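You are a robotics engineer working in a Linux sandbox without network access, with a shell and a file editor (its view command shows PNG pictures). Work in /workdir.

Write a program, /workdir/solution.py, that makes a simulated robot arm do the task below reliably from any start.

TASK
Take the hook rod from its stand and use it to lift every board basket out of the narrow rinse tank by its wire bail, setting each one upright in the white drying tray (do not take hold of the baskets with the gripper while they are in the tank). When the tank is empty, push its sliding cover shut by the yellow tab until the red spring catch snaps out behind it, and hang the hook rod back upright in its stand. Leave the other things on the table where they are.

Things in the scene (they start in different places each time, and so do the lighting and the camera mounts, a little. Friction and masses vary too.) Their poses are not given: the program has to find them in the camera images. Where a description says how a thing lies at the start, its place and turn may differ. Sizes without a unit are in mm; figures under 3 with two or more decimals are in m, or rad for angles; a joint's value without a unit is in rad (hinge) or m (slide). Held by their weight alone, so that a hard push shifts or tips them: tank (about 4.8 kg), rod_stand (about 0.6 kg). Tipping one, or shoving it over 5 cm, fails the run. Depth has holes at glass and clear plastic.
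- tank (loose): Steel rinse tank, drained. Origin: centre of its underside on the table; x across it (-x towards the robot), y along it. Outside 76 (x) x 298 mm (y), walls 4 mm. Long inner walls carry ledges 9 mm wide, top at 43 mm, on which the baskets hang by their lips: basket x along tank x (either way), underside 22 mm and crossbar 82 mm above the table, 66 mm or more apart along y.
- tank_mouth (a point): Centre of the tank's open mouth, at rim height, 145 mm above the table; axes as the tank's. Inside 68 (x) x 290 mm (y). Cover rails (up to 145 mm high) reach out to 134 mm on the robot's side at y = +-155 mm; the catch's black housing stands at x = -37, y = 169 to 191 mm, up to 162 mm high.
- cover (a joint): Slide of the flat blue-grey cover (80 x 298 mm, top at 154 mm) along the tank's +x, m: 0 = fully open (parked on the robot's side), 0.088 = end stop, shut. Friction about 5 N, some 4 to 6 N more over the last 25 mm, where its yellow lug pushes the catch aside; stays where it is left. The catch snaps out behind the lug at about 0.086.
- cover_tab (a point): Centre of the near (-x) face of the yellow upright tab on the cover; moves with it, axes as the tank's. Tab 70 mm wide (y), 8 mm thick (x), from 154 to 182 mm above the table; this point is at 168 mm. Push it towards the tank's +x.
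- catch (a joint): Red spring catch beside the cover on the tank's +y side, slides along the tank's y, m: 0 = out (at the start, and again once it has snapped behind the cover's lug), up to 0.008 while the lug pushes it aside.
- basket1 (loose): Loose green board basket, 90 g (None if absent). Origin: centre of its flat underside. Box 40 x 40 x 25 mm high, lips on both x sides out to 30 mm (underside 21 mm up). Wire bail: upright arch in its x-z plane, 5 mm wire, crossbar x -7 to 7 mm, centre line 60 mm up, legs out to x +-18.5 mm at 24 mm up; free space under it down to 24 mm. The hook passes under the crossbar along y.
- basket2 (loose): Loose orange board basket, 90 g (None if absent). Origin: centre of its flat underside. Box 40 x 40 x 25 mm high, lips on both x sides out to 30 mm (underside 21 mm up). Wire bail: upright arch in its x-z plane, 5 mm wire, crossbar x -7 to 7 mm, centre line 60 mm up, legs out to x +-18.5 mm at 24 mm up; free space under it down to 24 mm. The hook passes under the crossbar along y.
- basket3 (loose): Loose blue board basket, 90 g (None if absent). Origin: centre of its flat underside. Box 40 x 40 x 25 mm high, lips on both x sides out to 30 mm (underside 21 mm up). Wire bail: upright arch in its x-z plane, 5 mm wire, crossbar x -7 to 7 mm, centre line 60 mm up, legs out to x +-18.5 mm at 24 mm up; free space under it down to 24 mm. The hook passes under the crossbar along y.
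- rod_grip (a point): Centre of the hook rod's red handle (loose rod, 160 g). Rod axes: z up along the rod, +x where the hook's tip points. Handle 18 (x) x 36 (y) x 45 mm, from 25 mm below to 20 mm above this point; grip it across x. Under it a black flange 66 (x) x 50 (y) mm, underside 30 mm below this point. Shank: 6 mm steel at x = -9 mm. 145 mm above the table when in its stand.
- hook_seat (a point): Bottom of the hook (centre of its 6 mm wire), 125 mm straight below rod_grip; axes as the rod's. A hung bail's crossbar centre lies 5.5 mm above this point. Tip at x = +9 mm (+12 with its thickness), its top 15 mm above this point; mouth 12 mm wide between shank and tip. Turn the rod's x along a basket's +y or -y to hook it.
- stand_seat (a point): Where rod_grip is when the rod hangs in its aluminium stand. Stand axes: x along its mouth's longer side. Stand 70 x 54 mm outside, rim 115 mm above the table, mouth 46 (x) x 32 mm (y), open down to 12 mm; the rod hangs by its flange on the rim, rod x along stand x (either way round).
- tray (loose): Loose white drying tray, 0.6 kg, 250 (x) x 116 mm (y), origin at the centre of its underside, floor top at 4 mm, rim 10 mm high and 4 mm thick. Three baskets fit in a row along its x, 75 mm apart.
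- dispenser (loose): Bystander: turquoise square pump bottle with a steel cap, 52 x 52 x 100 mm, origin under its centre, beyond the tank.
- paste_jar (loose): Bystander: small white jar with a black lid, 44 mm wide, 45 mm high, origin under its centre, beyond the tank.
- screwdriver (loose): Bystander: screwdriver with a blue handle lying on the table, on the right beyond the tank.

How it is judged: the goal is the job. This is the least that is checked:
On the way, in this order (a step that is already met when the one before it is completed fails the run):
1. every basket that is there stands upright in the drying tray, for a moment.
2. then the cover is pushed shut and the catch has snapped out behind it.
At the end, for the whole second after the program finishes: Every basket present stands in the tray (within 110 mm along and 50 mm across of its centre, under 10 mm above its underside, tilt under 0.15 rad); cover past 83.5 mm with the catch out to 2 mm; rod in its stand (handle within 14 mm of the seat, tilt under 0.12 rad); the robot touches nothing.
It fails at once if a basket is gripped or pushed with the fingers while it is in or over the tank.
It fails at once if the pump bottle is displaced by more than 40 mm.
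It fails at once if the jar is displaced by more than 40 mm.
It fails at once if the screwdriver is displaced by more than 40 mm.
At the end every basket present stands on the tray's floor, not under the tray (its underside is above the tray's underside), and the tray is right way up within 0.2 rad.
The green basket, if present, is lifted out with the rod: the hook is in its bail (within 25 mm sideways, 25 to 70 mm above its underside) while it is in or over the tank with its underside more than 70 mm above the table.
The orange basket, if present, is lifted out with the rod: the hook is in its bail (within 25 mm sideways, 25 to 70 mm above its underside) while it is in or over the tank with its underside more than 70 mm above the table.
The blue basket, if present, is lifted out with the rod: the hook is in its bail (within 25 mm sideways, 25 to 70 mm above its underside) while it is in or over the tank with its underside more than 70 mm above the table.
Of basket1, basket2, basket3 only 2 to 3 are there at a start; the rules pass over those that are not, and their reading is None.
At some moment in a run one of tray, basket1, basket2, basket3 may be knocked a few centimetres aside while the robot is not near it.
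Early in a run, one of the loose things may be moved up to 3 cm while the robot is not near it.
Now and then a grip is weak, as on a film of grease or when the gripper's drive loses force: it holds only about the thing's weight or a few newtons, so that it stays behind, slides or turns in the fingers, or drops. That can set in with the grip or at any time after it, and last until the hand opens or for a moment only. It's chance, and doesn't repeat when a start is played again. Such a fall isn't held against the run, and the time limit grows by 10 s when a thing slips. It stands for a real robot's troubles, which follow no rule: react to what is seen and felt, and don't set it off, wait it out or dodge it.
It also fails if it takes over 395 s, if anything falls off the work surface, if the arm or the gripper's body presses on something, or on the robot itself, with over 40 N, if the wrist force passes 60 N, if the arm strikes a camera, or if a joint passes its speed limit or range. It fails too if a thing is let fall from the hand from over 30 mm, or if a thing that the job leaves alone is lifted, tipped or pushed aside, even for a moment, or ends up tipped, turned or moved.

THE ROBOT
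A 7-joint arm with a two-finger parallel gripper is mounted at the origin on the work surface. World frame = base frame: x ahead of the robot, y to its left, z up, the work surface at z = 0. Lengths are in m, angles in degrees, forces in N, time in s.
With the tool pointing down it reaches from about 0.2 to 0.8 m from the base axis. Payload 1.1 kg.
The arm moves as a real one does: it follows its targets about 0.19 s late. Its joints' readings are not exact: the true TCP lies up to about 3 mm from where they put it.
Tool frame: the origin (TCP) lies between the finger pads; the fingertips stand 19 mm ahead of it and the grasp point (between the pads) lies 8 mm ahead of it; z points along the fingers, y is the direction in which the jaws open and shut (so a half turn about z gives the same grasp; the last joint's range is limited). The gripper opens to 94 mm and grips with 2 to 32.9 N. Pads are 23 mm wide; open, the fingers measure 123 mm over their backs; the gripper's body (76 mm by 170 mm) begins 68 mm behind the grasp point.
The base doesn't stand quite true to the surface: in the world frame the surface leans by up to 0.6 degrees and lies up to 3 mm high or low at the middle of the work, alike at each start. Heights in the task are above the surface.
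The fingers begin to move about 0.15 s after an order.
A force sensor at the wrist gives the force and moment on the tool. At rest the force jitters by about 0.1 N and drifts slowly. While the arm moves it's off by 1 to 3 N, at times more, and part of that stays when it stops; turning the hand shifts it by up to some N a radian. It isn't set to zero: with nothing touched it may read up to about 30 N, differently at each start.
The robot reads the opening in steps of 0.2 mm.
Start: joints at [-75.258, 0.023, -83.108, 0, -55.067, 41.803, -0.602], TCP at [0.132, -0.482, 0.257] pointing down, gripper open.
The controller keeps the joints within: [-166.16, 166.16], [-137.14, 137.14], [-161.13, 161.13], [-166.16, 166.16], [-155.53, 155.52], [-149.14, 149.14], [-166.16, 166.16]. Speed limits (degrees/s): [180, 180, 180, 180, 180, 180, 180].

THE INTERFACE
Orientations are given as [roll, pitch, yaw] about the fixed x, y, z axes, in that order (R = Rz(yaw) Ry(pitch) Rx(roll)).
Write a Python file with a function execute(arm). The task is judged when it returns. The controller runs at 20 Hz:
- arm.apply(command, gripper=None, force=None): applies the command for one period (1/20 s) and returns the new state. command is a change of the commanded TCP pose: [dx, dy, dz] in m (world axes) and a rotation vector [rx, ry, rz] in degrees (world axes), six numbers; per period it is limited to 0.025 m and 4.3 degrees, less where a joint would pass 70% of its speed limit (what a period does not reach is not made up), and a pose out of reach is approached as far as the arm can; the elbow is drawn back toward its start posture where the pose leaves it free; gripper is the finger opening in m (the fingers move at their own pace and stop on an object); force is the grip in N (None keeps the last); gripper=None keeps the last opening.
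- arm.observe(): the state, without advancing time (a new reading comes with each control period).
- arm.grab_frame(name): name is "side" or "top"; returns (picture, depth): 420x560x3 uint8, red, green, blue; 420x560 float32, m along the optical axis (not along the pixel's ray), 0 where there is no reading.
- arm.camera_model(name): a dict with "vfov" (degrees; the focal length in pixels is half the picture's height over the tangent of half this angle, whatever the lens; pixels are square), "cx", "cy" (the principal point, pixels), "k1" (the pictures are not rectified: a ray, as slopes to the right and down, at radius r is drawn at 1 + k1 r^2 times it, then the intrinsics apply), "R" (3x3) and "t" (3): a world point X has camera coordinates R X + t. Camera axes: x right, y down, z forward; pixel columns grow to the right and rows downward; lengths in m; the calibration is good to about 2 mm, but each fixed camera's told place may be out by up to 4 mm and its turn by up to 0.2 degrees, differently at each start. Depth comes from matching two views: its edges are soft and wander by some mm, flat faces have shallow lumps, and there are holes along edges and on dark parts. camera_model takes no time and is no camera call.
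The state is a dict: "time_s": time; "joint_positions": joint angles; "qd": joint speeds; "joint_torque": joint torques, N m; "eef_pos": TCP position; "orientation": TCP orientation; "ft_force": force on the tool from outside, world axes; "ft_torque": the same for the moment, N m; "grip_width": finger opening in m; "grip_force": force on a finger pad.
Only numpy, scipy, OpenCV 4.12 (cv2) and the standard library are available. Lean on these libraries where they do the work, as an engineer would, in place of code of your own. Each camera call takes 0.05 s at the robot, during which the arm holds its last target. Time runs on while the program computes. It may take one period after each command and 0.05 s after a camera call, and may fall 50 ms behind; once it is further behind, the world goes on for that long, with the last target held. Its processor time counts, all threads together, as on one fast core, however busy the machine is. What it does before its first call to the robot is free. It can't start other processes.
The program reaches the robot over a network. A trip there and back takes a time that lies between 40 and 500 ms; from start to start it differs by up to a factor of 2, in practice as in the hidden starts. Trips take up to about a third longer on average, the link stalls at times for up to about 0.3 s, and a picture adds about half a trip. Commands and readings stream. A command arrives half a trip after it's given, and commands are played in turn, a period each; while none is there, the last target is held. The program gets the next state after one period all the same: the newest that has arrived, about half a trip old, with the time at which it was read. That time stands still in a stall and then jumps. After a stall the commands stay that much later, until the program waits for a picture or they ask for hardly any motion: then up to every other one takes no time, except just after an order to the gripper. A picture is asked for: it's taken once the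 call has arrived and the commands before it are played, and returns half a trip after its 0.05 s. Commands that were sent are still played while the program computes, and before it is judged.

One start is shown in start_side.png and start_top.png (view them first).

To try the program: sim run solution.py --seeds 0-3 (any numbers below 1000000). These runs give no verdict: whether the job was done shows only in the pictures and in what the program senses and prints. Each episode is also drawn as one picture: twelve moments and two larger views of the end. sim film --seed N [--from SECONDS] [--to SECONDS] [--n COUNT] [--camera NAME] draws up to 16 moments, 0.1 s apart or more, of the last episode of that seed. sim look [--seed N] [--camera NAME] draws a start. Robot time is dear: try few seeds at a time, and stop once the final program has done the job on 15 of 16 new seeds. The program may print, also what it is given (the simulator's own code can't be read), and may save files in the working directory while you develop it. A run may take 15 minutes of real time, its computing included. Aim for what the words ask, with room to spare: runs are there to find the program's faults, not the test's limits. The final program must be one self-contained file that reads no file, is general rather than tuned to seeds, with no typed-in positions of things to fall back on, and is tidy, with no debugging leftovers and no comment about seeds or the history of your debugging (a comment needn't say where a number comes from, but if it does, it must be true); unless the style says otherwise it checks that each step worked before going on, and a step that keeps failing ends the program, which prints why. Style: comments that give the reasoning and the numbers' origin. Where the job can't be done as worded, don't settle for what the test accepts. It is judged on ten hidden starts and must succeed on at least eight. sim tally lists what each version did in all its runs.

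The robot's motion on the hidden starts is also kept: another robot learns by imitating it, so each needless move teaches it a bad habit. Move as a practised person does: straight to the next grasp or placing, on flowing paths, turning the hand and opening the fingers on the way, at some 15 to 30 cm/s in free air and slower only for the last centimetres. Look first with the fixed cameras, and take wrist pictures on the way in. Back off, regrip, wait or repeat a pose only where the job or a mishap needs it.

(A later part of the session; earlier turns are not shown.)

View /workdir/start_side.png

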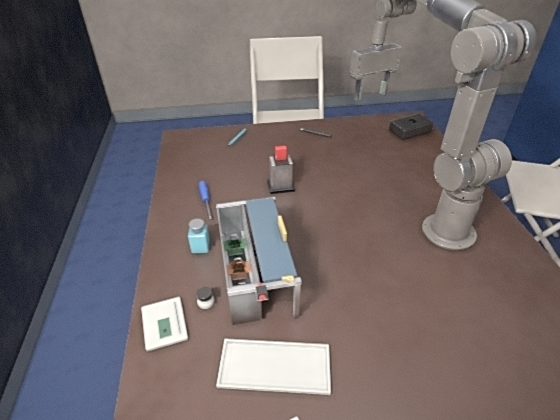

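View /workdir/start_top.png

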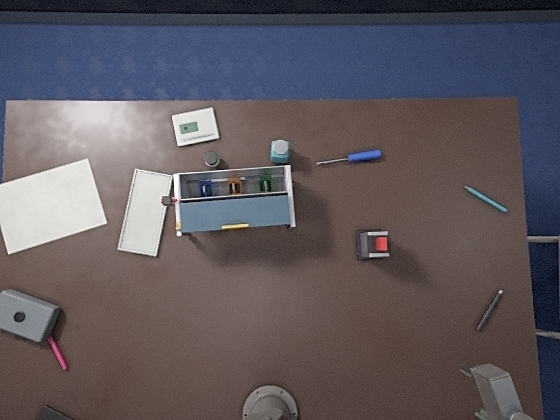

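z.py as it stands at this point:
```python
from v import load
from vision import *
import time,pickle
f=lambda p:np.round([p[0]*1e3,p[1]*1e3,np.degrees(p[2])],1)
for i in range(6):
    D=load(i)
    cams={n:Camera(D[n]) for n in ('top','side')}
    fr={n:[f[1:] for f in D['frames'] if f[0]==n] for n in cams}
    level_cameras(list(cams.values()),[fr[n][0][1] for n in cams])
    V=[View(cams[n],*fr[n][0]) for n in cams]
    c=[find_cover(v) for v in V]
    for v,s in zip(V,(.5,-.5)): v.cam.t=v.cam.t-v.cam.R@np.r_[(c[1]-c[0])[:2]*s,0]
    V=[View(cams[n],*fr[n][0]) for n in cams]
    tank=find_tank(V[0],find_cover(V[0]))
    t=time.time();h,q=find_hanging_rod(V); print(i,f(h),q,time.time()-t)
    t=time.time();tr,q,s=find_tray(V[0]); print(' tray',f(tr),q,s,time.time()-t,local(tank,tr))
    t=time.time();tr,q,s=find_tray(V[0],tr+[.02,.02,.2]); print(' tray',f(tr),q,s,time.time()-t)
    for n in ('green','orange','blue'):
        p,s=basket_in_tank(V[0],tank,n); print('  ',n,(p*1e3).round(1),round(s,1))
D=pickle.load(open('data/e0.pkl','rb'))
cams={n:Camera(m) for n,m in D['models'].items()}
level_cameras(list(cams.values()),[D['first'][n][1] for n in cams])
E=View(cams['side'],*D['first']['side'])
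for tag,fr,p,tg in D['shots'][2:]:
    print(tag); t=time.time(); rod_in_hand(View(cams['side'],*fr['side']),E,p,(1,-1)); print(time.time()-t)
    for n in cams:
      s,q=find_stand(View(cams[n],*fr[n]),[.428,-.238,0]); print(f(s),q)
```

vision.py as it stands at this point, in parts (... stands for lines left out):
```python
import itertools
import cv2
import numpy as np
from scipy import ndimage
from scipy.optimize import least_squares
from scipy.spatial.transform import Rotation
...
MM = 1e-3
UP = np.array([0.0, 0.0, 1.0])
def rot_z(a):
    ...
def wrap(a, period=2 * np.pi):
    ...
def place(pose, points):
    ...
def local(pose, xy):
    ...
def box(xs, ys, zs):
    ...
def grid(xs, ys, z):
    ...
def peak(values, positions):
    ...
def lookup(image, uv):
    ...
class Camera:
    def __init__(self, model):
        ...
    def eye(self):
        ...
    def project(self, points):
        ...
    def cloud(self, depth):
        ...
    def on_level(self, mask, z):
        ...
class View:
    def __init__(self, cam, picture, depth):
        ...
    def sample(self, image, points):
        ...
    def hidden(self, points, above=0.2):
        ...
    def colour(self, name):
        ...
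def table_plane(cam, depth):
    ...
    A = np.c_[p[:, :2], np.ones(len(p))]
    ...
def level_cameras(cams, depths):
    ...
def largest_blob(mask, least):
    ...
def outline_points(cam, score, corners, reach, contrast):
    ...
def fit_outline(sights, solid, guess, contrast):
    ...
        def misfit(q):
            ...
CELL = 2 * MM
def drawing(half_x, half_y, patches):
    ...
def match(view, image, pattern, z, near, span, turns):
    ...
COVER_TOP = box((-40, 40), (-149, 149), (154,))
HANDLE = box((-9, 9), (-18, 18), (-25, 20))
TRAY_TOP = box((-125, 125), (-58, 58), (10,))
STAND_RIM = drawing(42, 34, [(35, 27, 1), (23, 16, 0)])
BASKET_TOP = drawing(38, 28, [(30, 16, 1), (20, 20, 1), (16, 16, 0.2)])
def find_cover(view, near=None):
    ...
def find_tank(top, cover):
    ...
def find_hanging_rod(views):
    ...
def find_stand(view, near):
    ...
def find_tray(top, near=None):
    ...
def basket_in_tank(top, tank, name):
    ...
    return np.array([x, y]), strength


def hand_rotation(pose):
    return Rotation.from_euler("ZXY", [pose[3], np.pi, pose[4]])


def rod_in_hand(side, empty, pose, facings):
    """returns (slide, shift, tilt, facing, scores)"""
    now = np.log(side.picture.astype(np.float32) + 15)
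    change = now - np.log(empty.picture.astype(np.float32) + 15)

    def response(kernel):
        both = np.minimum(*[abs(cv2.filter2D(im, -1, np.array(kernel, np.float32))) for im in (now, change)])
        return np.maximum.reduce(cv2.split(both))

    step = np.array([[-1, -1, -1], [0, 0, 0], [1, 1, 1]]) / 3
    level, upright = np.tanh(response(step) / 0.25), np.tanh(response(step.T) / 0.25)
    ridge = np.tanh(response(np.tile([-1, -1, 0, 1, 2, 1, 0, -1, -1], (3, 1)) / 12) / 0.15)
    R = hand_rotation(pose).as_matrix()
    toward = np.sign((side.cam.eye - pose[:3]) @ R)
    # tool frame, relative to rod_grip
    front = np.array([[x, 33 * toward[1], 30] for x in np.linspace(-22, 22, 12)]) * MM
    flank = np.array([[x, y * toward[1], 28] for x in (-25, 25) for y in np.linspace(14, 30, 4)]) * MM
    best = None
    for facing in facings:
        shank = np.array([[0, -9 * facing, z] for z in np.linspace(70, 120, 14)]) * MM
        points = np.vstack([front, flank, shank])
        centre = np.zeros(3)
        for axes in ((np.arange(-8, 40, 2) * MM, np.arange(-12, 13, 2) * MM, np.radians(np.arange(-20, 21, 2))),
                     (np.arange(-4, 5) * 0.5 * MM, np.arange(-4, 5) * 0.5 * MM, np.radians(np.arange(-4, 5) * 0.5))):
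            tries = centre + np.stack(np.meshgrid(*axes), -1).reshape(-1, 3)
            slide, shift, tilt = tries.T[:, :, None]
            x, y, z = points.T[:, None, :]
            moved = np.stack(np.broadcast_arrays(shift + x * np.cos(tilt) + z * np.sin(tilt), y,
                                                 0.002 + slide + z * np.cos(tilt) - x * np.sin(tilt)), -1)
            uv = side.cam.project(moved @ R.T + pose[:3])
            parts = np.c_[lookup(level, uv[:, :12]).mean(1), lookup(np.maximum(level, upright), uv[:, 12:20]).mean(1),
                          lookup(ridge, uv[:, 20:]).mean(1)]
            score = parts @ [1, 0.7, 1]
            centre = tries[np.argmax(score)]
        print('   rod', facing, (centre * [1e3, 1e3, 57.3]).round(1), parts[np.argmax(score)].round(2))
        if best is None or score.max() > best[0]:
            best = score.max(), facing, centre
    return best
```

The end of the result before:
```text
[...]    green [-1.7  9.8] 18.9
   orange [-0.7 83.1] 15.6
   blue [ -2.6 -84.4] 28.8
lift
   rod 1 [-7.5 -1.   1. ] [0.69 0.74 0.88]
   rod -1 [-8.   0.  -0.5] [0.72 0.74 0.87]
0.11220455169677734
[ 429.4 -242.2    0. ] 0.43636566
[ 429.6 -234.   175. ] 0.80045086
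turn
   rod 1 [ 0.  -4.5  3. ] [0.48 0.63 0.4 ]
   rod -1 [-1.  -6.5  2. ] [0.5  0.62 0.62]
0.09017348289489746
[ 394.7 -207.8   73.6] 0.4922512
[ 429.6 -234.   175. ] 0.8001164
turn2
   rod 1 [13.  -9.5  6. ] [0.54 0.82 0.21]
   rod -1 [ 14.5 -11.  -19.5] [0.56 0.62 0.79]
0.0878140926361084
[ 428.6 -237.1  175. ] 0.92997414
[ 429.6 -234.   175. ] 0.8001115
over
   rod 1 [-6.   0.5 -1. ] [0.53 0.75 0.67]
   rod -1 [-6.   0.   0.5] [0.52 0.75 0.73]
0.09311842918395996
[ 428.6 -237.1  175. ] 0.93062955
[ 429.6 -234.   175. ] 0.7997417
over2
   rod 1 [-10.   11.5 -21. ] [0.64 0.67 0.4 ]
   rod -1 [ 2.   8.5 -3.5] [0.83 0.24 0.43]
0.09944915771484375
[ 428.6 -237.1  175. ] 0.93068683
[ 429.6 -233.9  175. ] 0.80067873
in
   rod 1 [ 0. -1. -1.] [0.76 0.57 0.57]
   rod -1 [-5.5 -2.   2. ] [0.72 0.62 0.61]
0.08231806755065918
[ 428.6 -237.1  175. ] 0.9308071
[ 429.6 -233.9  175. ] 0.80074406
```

```bash
cd /workdir; cat > ov.py <<'E'
from vision import *
def edges(b):
    return [(p,q) for p,q in itertools.combinations(b,2) if (abs(p-q)>1e-9).sum()==1]
def overlay(cam,pic,pose,facing=-1,s=10,w=64,h=100,dz=.03,fit=(0,0,0),body=True):
    R=hand_rotation(pose).as_matrix()
    u,v=cam.project(pose[:3]-[0,0,dz]); u0,v0=int(u)-w//2,int(v)-h//2
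    im=cv2.warpAffine(pic[...,::-1].copy(),np.array([[s,0,-u0*s],[0,s,-v0*s]],float),(w*s,h*s),flags=cv2.INTER_CUBIC)
    Rt=Rotation.from_euler('y',fit[2]).as_matrix()
    rod=edges(box((-25,25),(-33,33),(30,)))+edges(box((-18,18),(-9,9),(-20,25)))+[(np.array([0,-9*facing,30])*MM,np.array([0,-9*facing,125])*MM),(np.array([0,9*facing,113])*MM,np.array([0,0,125])*MM)]
    rod=[tuple(Rt@p+[fit[1],0,.002+fit[0]] for p in e) for e in rod]
    for es,c in ((rod,(0,255,0)),(edges(box((-23,23),(-85,85),(-60,-135))) if body else [],(255,255,0))):
      for e in es:
        a,b=((cam.project(np.array(e)@R.T+pose[:3])-[u0,v0])*s).round().astype(int)
        cv2.line(im,tuple(a),tuple(b),c,1)
    return im
if __name__=='__main__':
  import pickle
  D=pickle.load(open('data/e0.pkl','rb'))
  cams={n:Camera(m) for n,m in D['models'].items()}
  level_cameras(list(cams.values()),[D['first'][n][1] for n in cams])
  r=[overlay(cams['side'],fr['side'][0],p,s=8,w=80,h=120,dz=-.01) for tag,fr,p,tg in D['shots'][1:7]]
  cv2.imwrite('pics/z_side.png',np.vstack([np.hstack(r[:3]),np.hstack(r[3:])]))
E
python3 ov.py
```

View /workdir/pics/z_side.png

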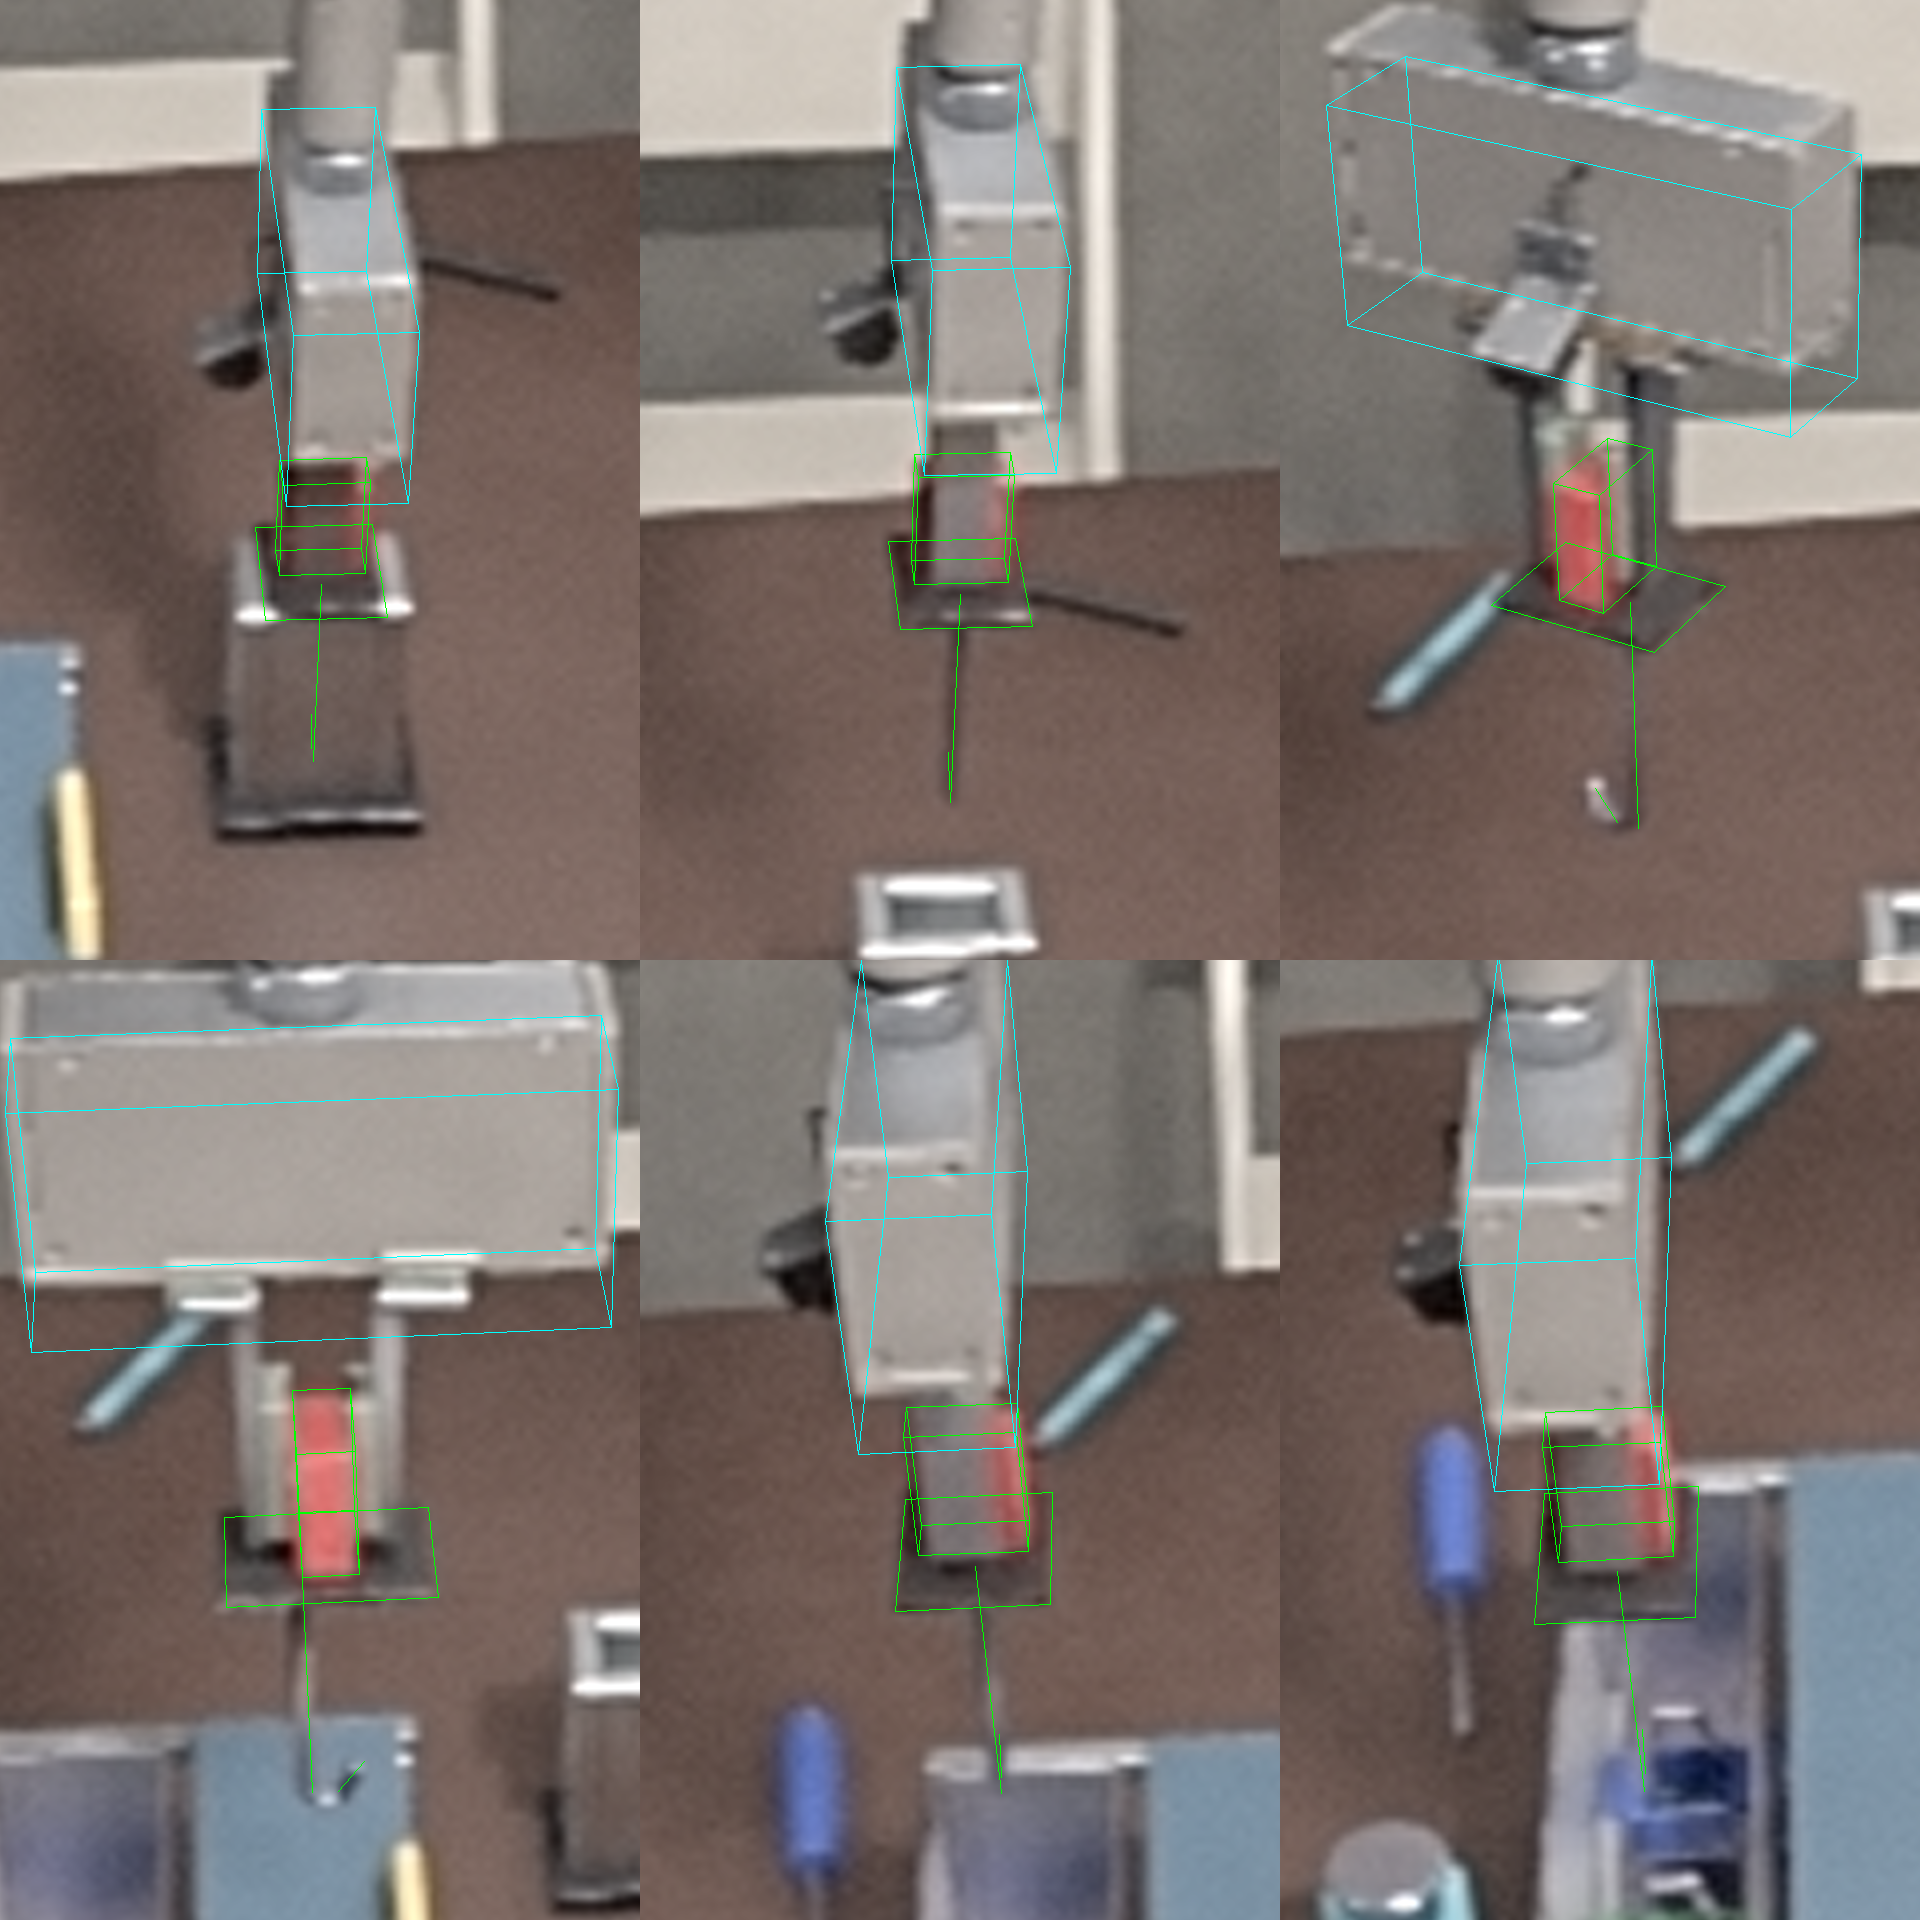

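```bash
cd /workdir; python3 - <<'E'
s=open('vision.py').read()
s=s[:s.index('def rod_in_hand')]
s+='''def rod_in_hand(side, empty, pose, facings):
    zoom, half = 3, np.array([36, 60])
    R = hand_rotation(pose).as_matrix()
    corner = side.cam.project(pose[:3] + R[:, 2] * 0.06) - half
    window = np.dstack(np.meshgrid(*[np.arange(2 * n * zoom) / zoom for n in half])) + corner

    def pixels(points):
        return (side.cam.project(points @ R.T + pose[:3]) - corner) * zoom

    def shape(*solids):
        mask = np.zeros(window.shape[:2], np.float32)
        for solid in solids:
            cv2.fillConvexPoly(mask, cv2.convexHull(np.int32(pixels(solid) * 8)), 1.0, shift=3)
        return mask

    near = np.sign((side.cam.eye - pose[:3]) @ R[:, 1])
    clear = 1 - shape(box((-12, 12), (9 * near, 24 * near), (-80, 19)), box((-24, 24), (-86, 86), (-150, -72)))
    red = np.clip(lookup(side.colour("red"), window) / 30 - 1, -1, 1) * clear
    now = np.log(lookup(side.picture, window[::zoom, ::zoom]) + np.float32(15))
    before = np.log(lookup(empty.picture, window[::zoom, ::zoom]) + np.float32(15))
    kernel = np.tile(np.float32([-1, -1, 0, 1, 2, 1, 0, -1, -1]), (3, 1)) / 12
    ridge = np.minimum(*[abs(cv2.filter2D(im, -1, kernel)) for im in (now, now - before)]).max(2)
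    ridge = lookup(np.tanh(ridge / 0.15), window - corner)

    grip = np.array([0, 0, 0.002])
    per_metre = (pixels(grip + np.array([[0, 0, MM], [MM, 0, 0]])) - pixels(grip)) / MM
    pad = 16 * zoom
    red, ridge = [np.pad(im, pad) for im in (red, ridge)]
    du, dv = np.meshgrid(np.arange(-pad, pad + 1), np.arange(-pad, pad + 1))
    slide, shift = np.moveaxis(np.dstack([du, dv]) @ np.linalg.inv(per_metre), -1, 0)
    allowed = (slide > -0.012) & (abs(shift) < 0.016)
    fits = []
    for tilt in np.radians(np.r_[-24:-4:3, -4:4.1:1, 6:25:3]):
        turn = Rotation.from_rotvec([0, tilt, 0]).as_matrix()
        handle = cv2.matchTemplate(red, shape(box((-18, 18), (-9, 9), (-20, 25)) @ turn.T + grip), cv2.TM_CCORR) / zoom ** 2
        for facing in facings:
            line = shape(box((-1, 1), (-9 * facing,), (62, 122)) @ turn.T + grip)
            shank = cv2.matchTemplate(ridge, line, cv2.TM_CCORR) / line.sum()
            score = np.where(allowed, handle / 40 + shank, -9)
            k = np.unravel_index(np.argmax(score), score.shape)
            fits.append((score[k] - abs(tilt), facing, slide[k], shift[k], tilt, handle[k], shank[k]))
    for facing in facings:
        print('   rod', (np.array(max(f for f in fits if f[1]==facing))*[1,1,1e3,1e3,57.3,1,1]).round(2))
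    return max(fits)
'''
open('vision.py','w').write(s)
E
cat > z.py <<'E'
from vision import *
import time,pickle
np.set_printoptions(suppress=True)
D=pickle.load(open('data/e0.pkl','rb'))
cams={n:Camera(m) for n,m in D['models'].items()}
level_cameras(list(cams.values()),[D['first'][n][1] for n in cams])
E=View(cams['side'],*D['first']['side'])
for tag,fr,p,tg in D['shots'][1:]:
    print(tag); t=time.time(); rod_in_hand(View(cams['side'],*fr['side']),E,p,(1,-1)); print(time.time()-t)
E
OMP_NUM_THREADS=1 python3 z.py
```

```text
grip
   rod [ -0.23   1.   -11.82   3.94   0.   -11.81   0.07]
   rod [ -0.24  -1.   -11.82   3.94   0.   -11.81   0.06]
0.40255260467529297
lift
   rod [ -0.05   1.     1.2    3.09  -1.   -34.18   0.83]
   rod [ -0.04  -1.   -11.23   1.54  -1.   -34.05   0.83]
0.3640861511230469
turn
   rod [ 2.45  1.    2.97 -0.21  0.   81.05  0.42]
   rod [ 2.6  -1.    2.12 -1.95  0.   81.11  0.57]
0.38855481147766113
turn2
   rod [  2.76   1.     6.86  -6.06   0.   108.18   0.06]
   rod [  3.36  -1.     9.15  -8.09   0.   108.04   0.66]
0.37064290046691895
over
   rod [ 0.95  1.    0.17  3.45 -3.   13.64  0.66]
   rod [ 1.03 -1.   -1.85  3.65 -2.   13.92  0.71]
0.3381969928741455
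over2
   rod [ 0.42  1.   -2.97  2.77  0.    8.26  0.21]
   rod [ 0.51 -1.    1.23  3.19 -1.    7.63  0.33]
0.38830137252807617
in
   rod [ 0.52  1.    1.27  2.46 -2.    0.49  0.54]
   rod [  0.62  -1.   -11.17   1.03   0.     3.07   0.54]
0.4017016887664795
```

```bash
cd /workdir; python3 - <<'E'
s=open('vision.py').read()
s=s.replace("zoom, half = 3, np.array([36, 60])","zoom, half = 2, np.array([32, 56])")
s=s.replace("np.array([[0, 0, MM], [MM, 0, 0]])","np.array([UP, side.cam.R[0] @ R]) * MM")
s=s.replace("box((-12, 12), (9","box((-14, 14), (9")
s=s.replace('red = np.clip(lookup(side.colour("red"), window) / 30 - 1, -1, 1) * clear','red = np.clip(lookup(side.colour("red"), window) / 25 - 1, -0.5, 1) * clear')
s=s.replace("np.r_[-24:-4:3, -4:4.1:1, 6:25:3]","np.r_[-2:2.1:1]")
open('vision.py','w').write(s)
E
cat > control.py <<'E'

PERIOD = 0.05
LOG=[];SHOTS=[]
class Failed(Exception): pass
class Slip(Exception): pass

def hand_at(xy, z, yaw, tilt=0.0):
    return np.array([xy[0], xy[1], z, yaw, tilt])

class Hand:
    def __init__(self, arm, lean, origin):
        self.arm, self.lean, self.origin = arm, lean, origin
        self.state = arm.observe()
        self.target = self.pose()
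        self.turn = self.lean.inv() * Rotation.from_euler("xyz", self.state["orientation"], degrees=True)
        self.holding=False
    def pose(self):
        s=self.state
        M=(self.lean.inv() * Rotation.from_euler("xyz", s["orientation"], degrees=True)).as_matrix()
        return np.r_[self.lean.inv().apply(s["eef_pos"]-self.origin),np.arctan2(M[0,1],-M[1,1])%(2*np.pi),np.arctan2(M[2,0],-M[2,2])]
    def step(self,pose,gripper=None,force=None):
        R=hand_rotation(pose)
        self.state=self.arm.apply(np.r_[self.lean.apply(pose[:3]-self.target[:3]),self.lean.apply((R*self.turn.inv()).as_rotvec(degrees=True))],gripper,force)
        self.target,self.turn=np.array(pose),R
        LOG.append((self.target.copy(),self.pose(),self.state))
        if self.holding and self.state['grip_force']<20:
            self.holding=False
            raise Slip()
    def move(self,legs,gripper=None):
        poses,times=[self.target],[0]
        for pose,speed in legs:
            d=np.array(pose)-poses[-1]
            times.append(times[-1]+max(np.linalg.norm(d[:3])/speed,np.linalg.norm(d[3:])/1.2,1e-3)); poses.append(np.array(pose))
        t=np.arange(-9,times[-1]/PERIOD+10)*PERIOD
        w=np.hanning(11)[1:-1]; w/=w.sum()
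        path=np.array([np.convolve(np.interp(t,times,c),w,'valid') for c in np.array(poses).T]).T
        for p in path[2:]:
            self.step(p,gripper); gripper=None
    def hold(self,t,gripper=None,force=None):
        for _ in range(int(t/PERIOD)):
            self.step(self.target,gripper,force); gripper=force=None

NAMES=('green','orange','blue')
f3=lambda p:np.round([p[0]*1e3,p[1]*1e3,np.degrees(p[2])],1)
def job(arm,out):
    out['models']={n:arm.camera_model(n) for n in ('top','side')}
    cams={n:Camera(m) for n,m in out['models'].items()}
    fr={n:arm.grab_frame(n) for n in cams}
    out['first']=fr
    lean,origin=level_cameras(list(cams.values()),[fr[n][1] for n in cams])
    c=[find_cover(View(cams[n],*fr[n])) for n in cams]
    for cam,s in zip(cams.values(),(.5,-.5)): cam.t=cam.t-cam.R@np.r_[(c[1]-c[0])[:2]*s,0]
    out['cams']={n:(c.R,c.t,c.depth_scale) for n,c in cams.items()}
    top,side=[View(cams[n],*fr[n]) for n in cams]; empty=side
    H=Hand(arm,lean,origin)
    def look(tag):
        f={n:arm.grab_frame(n) for n in cams}; H.state=arm.observe()
        SHOTS.append((tag,f,H.pose(),H.target.copy(),H.state['time_s']))
        print(tag,round(H.state['time_s'],1),np.round((H.pose()-H.target)*1e3,1),H.state['ft_force'].round(1),H.state['grip_width'],round(H.state['grip_force'],1))
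        return [View(cams[n],*f[n]) for n in cams]
    out['look']=look; out['H']=H
    cover=find_cover(top); tank=find_tank(top,cover); tray=find_tray(top)[0]
    rod,q=find_hanging_rod([top,side])
    print('start',f3(tank),f3(cover),f3(tray),f3(rod),q,[(n,(basket_in_tank(top,tank,n)[0]*1e3).round(1)) for n in NAMES])
    yaw=np.pi+wrap(rod[2]+np.pi/2,np.pi)
    H.move([(hand_at(rod,.27,yaw),.28),(hand_at(rod,.24,yaw),.15)],gripper=.05)
    top,side=look('pre')
    r2,q=find_hanging_rod([side]) or (rod,0); print('  rod again',f3(r2),q)
    H.move([(hand_at(rod,.175,yaw),.15),(hand_at(rod,.147,yaw),.08)]); H.hold(.1); H.hold(.9,0,32.9); H.holding=True
    view=np.arctan2(*(cams['side'].eye-[*rod[:2],0])[[1,0]])+np.pi/2
    ty=np.pi+tank[2]
    ly=view+np.sign(ty-view)*max(abs(ty-view),.9)
    p=place(tank,[-.14,np.sign(rod[1])*.22,0])
    H.move([(hand_at(rod,.16,yaw),.06),(hand_at(rod,.29,yaw),.18),(hand_at(p,.335,ly),.25)])
    top,side=look('turn')
    facing=rod_in_hand(side,empty,H.pose(),(1,-1))[1]
    def seat(xy,z,yaw,ahead=0):
        return hand_at(np.array(xy[:2])+ahead*facing*np.array([np.sin(yaw),-np.cos(yaw)]),z+.127,yaw)
    slots=[.075,0,-.075]
    while True:
        c=find_cover(top,cover); 
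        if c is not None: print('  tank',f3(find_tank(top,c)))
        found=[(n,*basket_in_tank(top,tank,n)) for n in NAMES]
        print('  ',[(n,(p*1e3).round(1),round(float(s),1)) for n,p,s in found])
        found=[(n,place(tank,[*p,0])) for n,p,s in found if s>6]
        if not found: break
        name,b=min(found,key=lambda f:np.linalg.norm(f[1][:2]-H.target[:2]))
        side_y=np.sign(local(tank,tray)[1])
        stop=place(tank,[-.03,local(tank,b)[1]+side_y*.04,0])
        H.move([(seat(b,.21,ty,-.024),.25),(seat(b,.10,ty,-.024),.2),(seat(b,.057,ty,-.024),.08),(seat(b,.057,ty,.004),.05),
                (seat(b,.09,ty,.004),.06),(seat(b,.255,ty,0),.15),(seat(stop,.26,ty),.15)])
        top,side=look('up '+name); rod_in_hand(side,empty,H.pose(),(facing,))
        tray,q,s=find_tray(top,tray); print('  tray',f3(tray),q,s)
        y2=np.pi+wrap(tray[2],np.pi); g=place([*tray[:2],y2-np.pi],[slots.pop(0),0,0])
        H.move([(seat(g,.255,y2),.22),(seat(g,.085,y2),.18),(seat(g,.039,y2),.06),(seat(g,.039,y2,-.03),.06),(seat(g,.07,y2,-.03),.1),(seat(g,.21,y2,-.03),.25)])
        top,side=look('placed'); rod_in_hand(side,empty,H.pose(),(facing,))
    opening=local(tank,cover)[0]+.088
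    py=ty+np.pi/2*np.sign(rod[1])
    def push(c,z=.1975): return hand_at(place(tank,[-.128+c-.033,0,0]),z,py)
    H.move([(push(opening-.015,.335),.25),(push(opening-.015),.18),(push(.078),.05)])
    print('push',H.state['time_s'],opening)
    c=.078
    while c<.0895:
        c+=.0003; H.step(push(c))
    H.hold(.3)
    top,side=look('pushed')
    H.move([(push(.06),.06),(push(.06,.3),.2)])
    top,side=look('shut')
    st,q=find_stand(top,rod); print('  stand',f3(st),q,f3(find_stand(side,rod)[0]))
    sy=py+wrap(st[2]+np.pi/2-py,np.pi)
    H.move([(push(.06,.335),.2),(hand_at(st,.30,sy),.25),(hand_at(st,.18,sy),.15),(hand_at(st,.149,sy),.05)])
    H.holding=False
    H.hold(.2);H.hold(.5,.05)
    H.move([(hand_at(st,.25,sy),.15)])
    look('end')

def execute(arm):
    import pickle,os
    out={'log':LOG,'shots':SHOTS}
    try: job(arm,out)
    except Slip:
        H=out['H']; print('SLIP',H.state['time_s'],H.state['grip_force'],H.state['grip_width'])
        H.hold(2.5); out['look']('slip')
    finally:
        out.pop('look');out.pop('H')
        k=int(abs(out['models']['top']['t'][0])*1e6)
        print('saved',k)
        pickle.dump(out,open('/workdir/data/r%d.pkl'%k,'wb'))
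E
cat vision.py control.py > exp.py; sim run exp.py --seeds 0-2
```

```text
seed 0: stopped at 53.38 s: the program stopped with an error, or used up its computing time (53.38 s, 0.17 s of it while the program computed)
  peaks (forces smoothed over 0.04 s; joint_speed as a share of its limit): {'wrist_N': 3.13, 'joint_speed': 0.48}
  printed:
    Traceback (most recent call last):
      File "/workdir/exp.py", line 455, in execute
        try: job(arm,out)
             ~~~^^^^^^^^^
      File "/workdir/exp.py", line 429, in job
        y2=np.pi+wrap(tray[2],np.pi); g=place([*tray[:2],y2-np.pi],[slots.pop(0),0,0])
                                                                    ~~~~~~~~~^^^
    IndexError: pop from empty list
    start [554.4 -93.7  -8.4] [468.8 -81.1  -8.4] [ 468.7 -338.3  -11.5] [469.  285.5  76. ] 0.8620689655172413 [('green', array([-1.2,  3.9])), ('orange', array([ -0.2, -94.4])), ('blue', array([  0.3, 101.8]))]
    pre 5.8 [ 0.1 -0.4  1.  -0.1 -2. ] [  2.    8.1 -15.3] 0.05 0.0
      rod again [468.5 284.5  74.9] 0.9433962264150944
    turn 11.3 [ 0.1 -0.2  0.8  0.1 -1.9] [  1.1   6.  -17. ] 0.0178 32.9
       rod [  3.29   1.     1.44   1.27   2.   112.58   0.51]
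       rod [  3.59  -1.     1.44   0.14  -1.   114.11   0.75]
      tank [554.4 -93.7  -8.4]
       [('green', array([-1.7,  3.7]), 17.3), ('orange', array([ -0.1, -94. ]), 16.3), ('blue', array([  0.4, 101.9]), 18.7)]
    up blue 17.2 [ 0.  -0.5  0.8 -0.1 -1.8] [  2.    8.1 -17.8] 0.0178 32.9
       rod [ 0.85 -1.   -4.21  2.38 -2.   15.47  0.5 ]
      tray [ 468.6 -338.4  -11.5] 0.9934640522875817 0.7856692
    placed 23.4 [-0.5 -0.1  0.6  0.1  0. ] [  2.1   8.2 -16.9] 0.0178 32.9
       rod [ 0.99 -1.   -0.    1.55  0.    9.41  0.76]
      tank [554.4 -93.7  -8.4]
       [('green', array([-0.8,  4.2]), 16.1), ('orange', array([ -0.3, -94.6]), 17.2), ('blue', array([ -0.3, -40. ]), 5.8)]
    up orange 29.3 [ 0.2 -0.1  0.8  0.5 -1.9] [  1.7   8.3 -17.6] 0.0178 32.9
       rod [ 0.79 -1.   -3.01  2.75 -1.    7.55  0.62]
      tray [ 376.7 -182.3   -7.9] 0.27450980392156865 0.30458826
    placed 34.7 [-0.  -0.5  0.8  0.4 -1.5] [  1.9   8.  -16.7] 0.0178 32.9
       rod [ 0.54 -1.   -3.13  2.48 -2.   -7.59  0.77]
      tank [554.5 -94.1  -8.5]
       [('green', array([-1.1,  3.7]), 19.0), ('orange', array([ 4. , 44.9]), -26.0), ('blue', array([ -0.6, -39.2]), 6.5)]
    up blue 40.5 [ 0.  -0.5  0.8 -0.  -1.7] [  1.8   8.3 -16.9] 0.0178 32.9
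       rod [ 0.73 -1.   -0.    1.36 -1.    0.9   0.73]
      tray [300.1 -23.7  -6.6] 0.12418300653594772 0.33896428
    placed 46.7 [ 0.   0.1  0.8  1.5 -1.8] [  1.7   7.9 -16.7] 0.0178 32.9
       rod [ 0.62 -1.   -2.98  1.85 -2.   -9.14  0.89]
      tank [554.4 -94.4  -8.6]
       [('green', array([-1.1,  3.8]), 19.4), ('orange', array([ 4. , 44.8]), -27.1), ('blue', array([ -0.3, -39.3]), 6.6)]
    up green 53.2 [ 0.1 -0.5  0.8 -0.2 -1.8] [  2.    7.9 -17.4] 0.0178 32.9
       rod [ 1.03 -1.   -5.65  3.63 -2.   14.36  0.71]
      tray [208.4 132.9  -1.6] 0.0 0.3776908
    saved 19276
seed 1: stopped at 55.19 s: the program stopped with an error, or used up its computing time (55.19 s, 0.23 s of it while the program computed)
  peaks (forces smoothed over 0.04 s; joint_speed as a share of its limit): {'wrist_N': 4.5, 'joint_speed': 0.28}
  printed:
    Traceback (most recent call last):
      File "/workdir/exp.py", line 455, in execute
        try: job(arm,out)
             ~~~^^^^^^^^^
      File "/workdir/exp.py", line 429, in job
        y2=np.pi+wrap(tray[2],np.pi); g=place([*tray[:2],y2-np.pi],[slots.pop(0),0,0])
                                                                    ~~~~~~~~~^^^
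    IndexError: pop from empty list
    start [647.  -57.7   7.8] [562.2 -69.3   7.8] [ 543.9 -408.6    0.8] [576.5 407.6 104.8] 0.6632653061224489 [('green', array([-0.9,  1.2])), ('orange', array([  0.2, -93.9])), ('blue', array([ 1.6, 91.8]))]
    pre 6.0 [ 0.2 -0.4  1.2 -0.1 -2.3] [ 1.6 -5.9 -3.7] 0.05 0.0
      rod again [577.5 408.4  92.9] 0.8
    turn 11.8 [ 0.1 -0.2  0.5  0.2 -1.2] [ 1.3 -5.5 -5.6] 0.0178 32.9
       rod [ 1.05  1.   -0.    5.62  1.   28.32  0.36]
       rod [ 0.92 -1.   -0.    5.62  1.   28.32  0.23]
      tank [647.  -57.3   7.9]
       [('green', array([-0.4,  1.3]), 16.6), ('orange', array([ -2.4, -94. ]), 16.2), ('blue', array([ 1.5, 91.9]), 22.9)]
    up blue 17.8 [ 0.1 -0.5  0.8 -0.1 -1.7] [ 2.1 -5.8 -5.6] 0.0178 32.9
       rod [ 0.75  1.    0.    1.21  1.   -3.13  0.85]
      tray [ 543.8 -408.8    0.8] 1.0 0.8
    placed 24.1 [-0.  -0.4  0.8  0.5 -1.6] [ 2.3 -6.3 -5.8] 0.0178 32.9
       rod [  0.12   1.    -1.71   0.1    0.   -14.63   0.49]
      tank [647.  -57.7   7.8]
       [('green', array([-0.6,  1.1]), 16.4), ('orange', array([  1. , -93.9]), 16.2), ('blue', array([  2.1, 113.9]), 20.5)]
    up orange 30.3 [ 0.1 -0.2  0.8  0.3 -1.8] [ 1.8 -6.1 -5.5] 0.0178 32.9
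       rod [ 1.000e-02  1.000e+00 -1.480e+00  2.840e+00  1.000e+00 -2.086e+01
      5.500e-01]
      tray [ 5.439e+02 -4.115e+02 -4.000e-01] 0.625 0.40169317
    placed 36.0 [-0.1 -0.4  0.7  0.3 -1.5] [ 1.9 -6.3 -5.5] 0.0178 32.9
       rod [  0.4    1.    -1.71   1.69   0.   -18.31   0.86]
      tank [647.  -57.5   7.8]
       [('green', array([-1.2,  1.2]), 16.8), ('orange', array([  0.9, -69.3]), 15.6), ('blue', array([  2.4, 113.9]), 20.9)]
    up orange 42.4 [ 0.  -0.1  0.8  0.4 -1.6] [ 2.  -5.9 -5.3] 0.0178 32.9
       rod [  0.23   1.    -2.93   1.52   0.   -17.78   0.68]
      tray [ 543.8 -409.5    0.6] 0.7105263157894737 0.51686734
    placed 48.3 [-0.1 -0.5  0.8  0.2 -1.5] [ 2.5 -6.3 -5.1] 0.0178 32.9
       rod [  0.52   1.    -5.15   3.23   0.   -16.56   0.93]
      tank [647.  -57.7   7.8]
       [('green', array([ 0.3, 10. ]), 19.0), ('orange', array([ -2.4, -35. ]), 15.9), ('blue', array([  2.1, 113.8]), 21.2)]
    up orange 55.1 [ 0.   0.   0.8  0.6 -1.7] [ 2.  -6.  -5.5] 0.0178 32.9
       rod [  0.2    1.    -4.34   2.87   0.   -20.24   0.7 ]
      tray [ 543.9 -409.3    0.8] 0.7302631578947368 0.5931521
    saved 34281
seed 2: ran (55.43 s, 0.16 s of it while the program computed)
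  peaks (forces smoothed over 0.04 s; joint_speed as a share of its limit): {'wrist_N': 9.77, 'joint_speed': 0.44}
  printed:
    start [627.6 -18.6  -7.1] [550.5  -9.   -7.1] [ 425.3 -423.3   -8.1] [559.5 319.5  87.1] 0.898876404494382 [('green', array([ -3. , -34.4])), ('orange', array([-3.8, 90.3])), ('blue', array([ 0.6, 10.1]))]
    pre 5.9 [ 0.5 -0.2  1.8 -0.1 -3.4] [ -0.5  -3.  -12.6] 0.05 0.0
      rod again [558.1 320.3  94.9] 0.7592592592592593
    turn 11.2 [ 0.1 -0.1  0.6  0.2 -1.5] [ -0.9  -2.6 -14.3] 0.018000000000000002 32.3
       rod [  3.44   1.     0.     0.     2.   122.62   0.4 ]
       rod [ 3.7000e+00 -1.0000e+00 -1.4300e+00 -1.1000e-01 -1.0000e+00  1.2359e+02
      6.3000e-01]
      tank [627.5 -18.9  -7.1]
       [('green', array([ -2.2, -34.3]), -2.9), ('orange', array([-1.7, 90.4]), 13.8), ('blue', array([0.6, 9.8]), 30.2)]
    up orange 17.1 [ 0.  -0.6  0.8 -0.2 -1.6] [ -0.3  -2.5 -15.7] 0.018000000000000002 32.3
       rod [ 1.67 -1.    1.38  2.36  1.   40.86  0.67]
      tray [ 425.2 -423.3   -8.2] 1.0 0.8
    placed 23.9 [-0.  -0.1  0.7  0.3 -1. ] [ -0.7  -3.  -14.2] 0.018000000000000002 32.3
       rod [ 1.26 -1.   -3.43  3.15  0.   14.59  0.89]
      tank [627.6 -18.7  -7.1]
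       [('green', array([ -2.8, -34.2]), -2.5), ('orange', array([ -2.8, -34.2]), -16.0), ('blue', array([0.6, 9.8]), 28.9)]
    up blue 31.0 [ 0.1 -0.3  0.8  0.1 -1.8] [ -0.5  -2.7 -15.7] 0.018000000000000002 32.3
       rod [ 1.58 -1.   -1.42  2.51  0.   29.44  0.84]
      tray [ 425.2 -423.3   -8.2] 1.0 0.8
    placed 37.5 [ 0.1 -0.3  0.8  0.2 -1.4] [ -0.3  -2.3 -14.6] 0.018000000000000002 32.3
       rod [ 1.23 -1.   -3.43  4.65 -2.   15.03  0.89]
      tank [627.2 -18.6  -7. ]
       [('green', array([ -4. , 142.9]), -2.9), ('orange', array([ -1. , 124.4]), -17.4), ('blue', array([-1.5, 50.7]), 3.0)]
    push 42.0 0.010328252822160766
    pushed 45.2 [-0.7  0.   0.7 -0.1 -2.8] [ -7.6  -1.  -13.3] 0.0178 32.7
    shut 47.7 [-0.1 -0.5  1.5 -0.  -1.5] [ -1.4  -2.6 -14.8] 0.0178 32.7
      stand [559.3 322.  180.4] 0.8900913 [559.8 319.8 180.5]
    end 53.9 [-0.3  0.2  0.6  1.1 -1.9] [ -1.7  -2.4 -13.5] 0.05 0.0
    saved 15001
seed 0 drawn, picture: /workdir/pics/film_11_0.png
seed 1 drawn, picture: /workdir/pics/film_11_1.png
seed 2 drawn, picture: /workdir/pics/film_11_2.png
3 run
```

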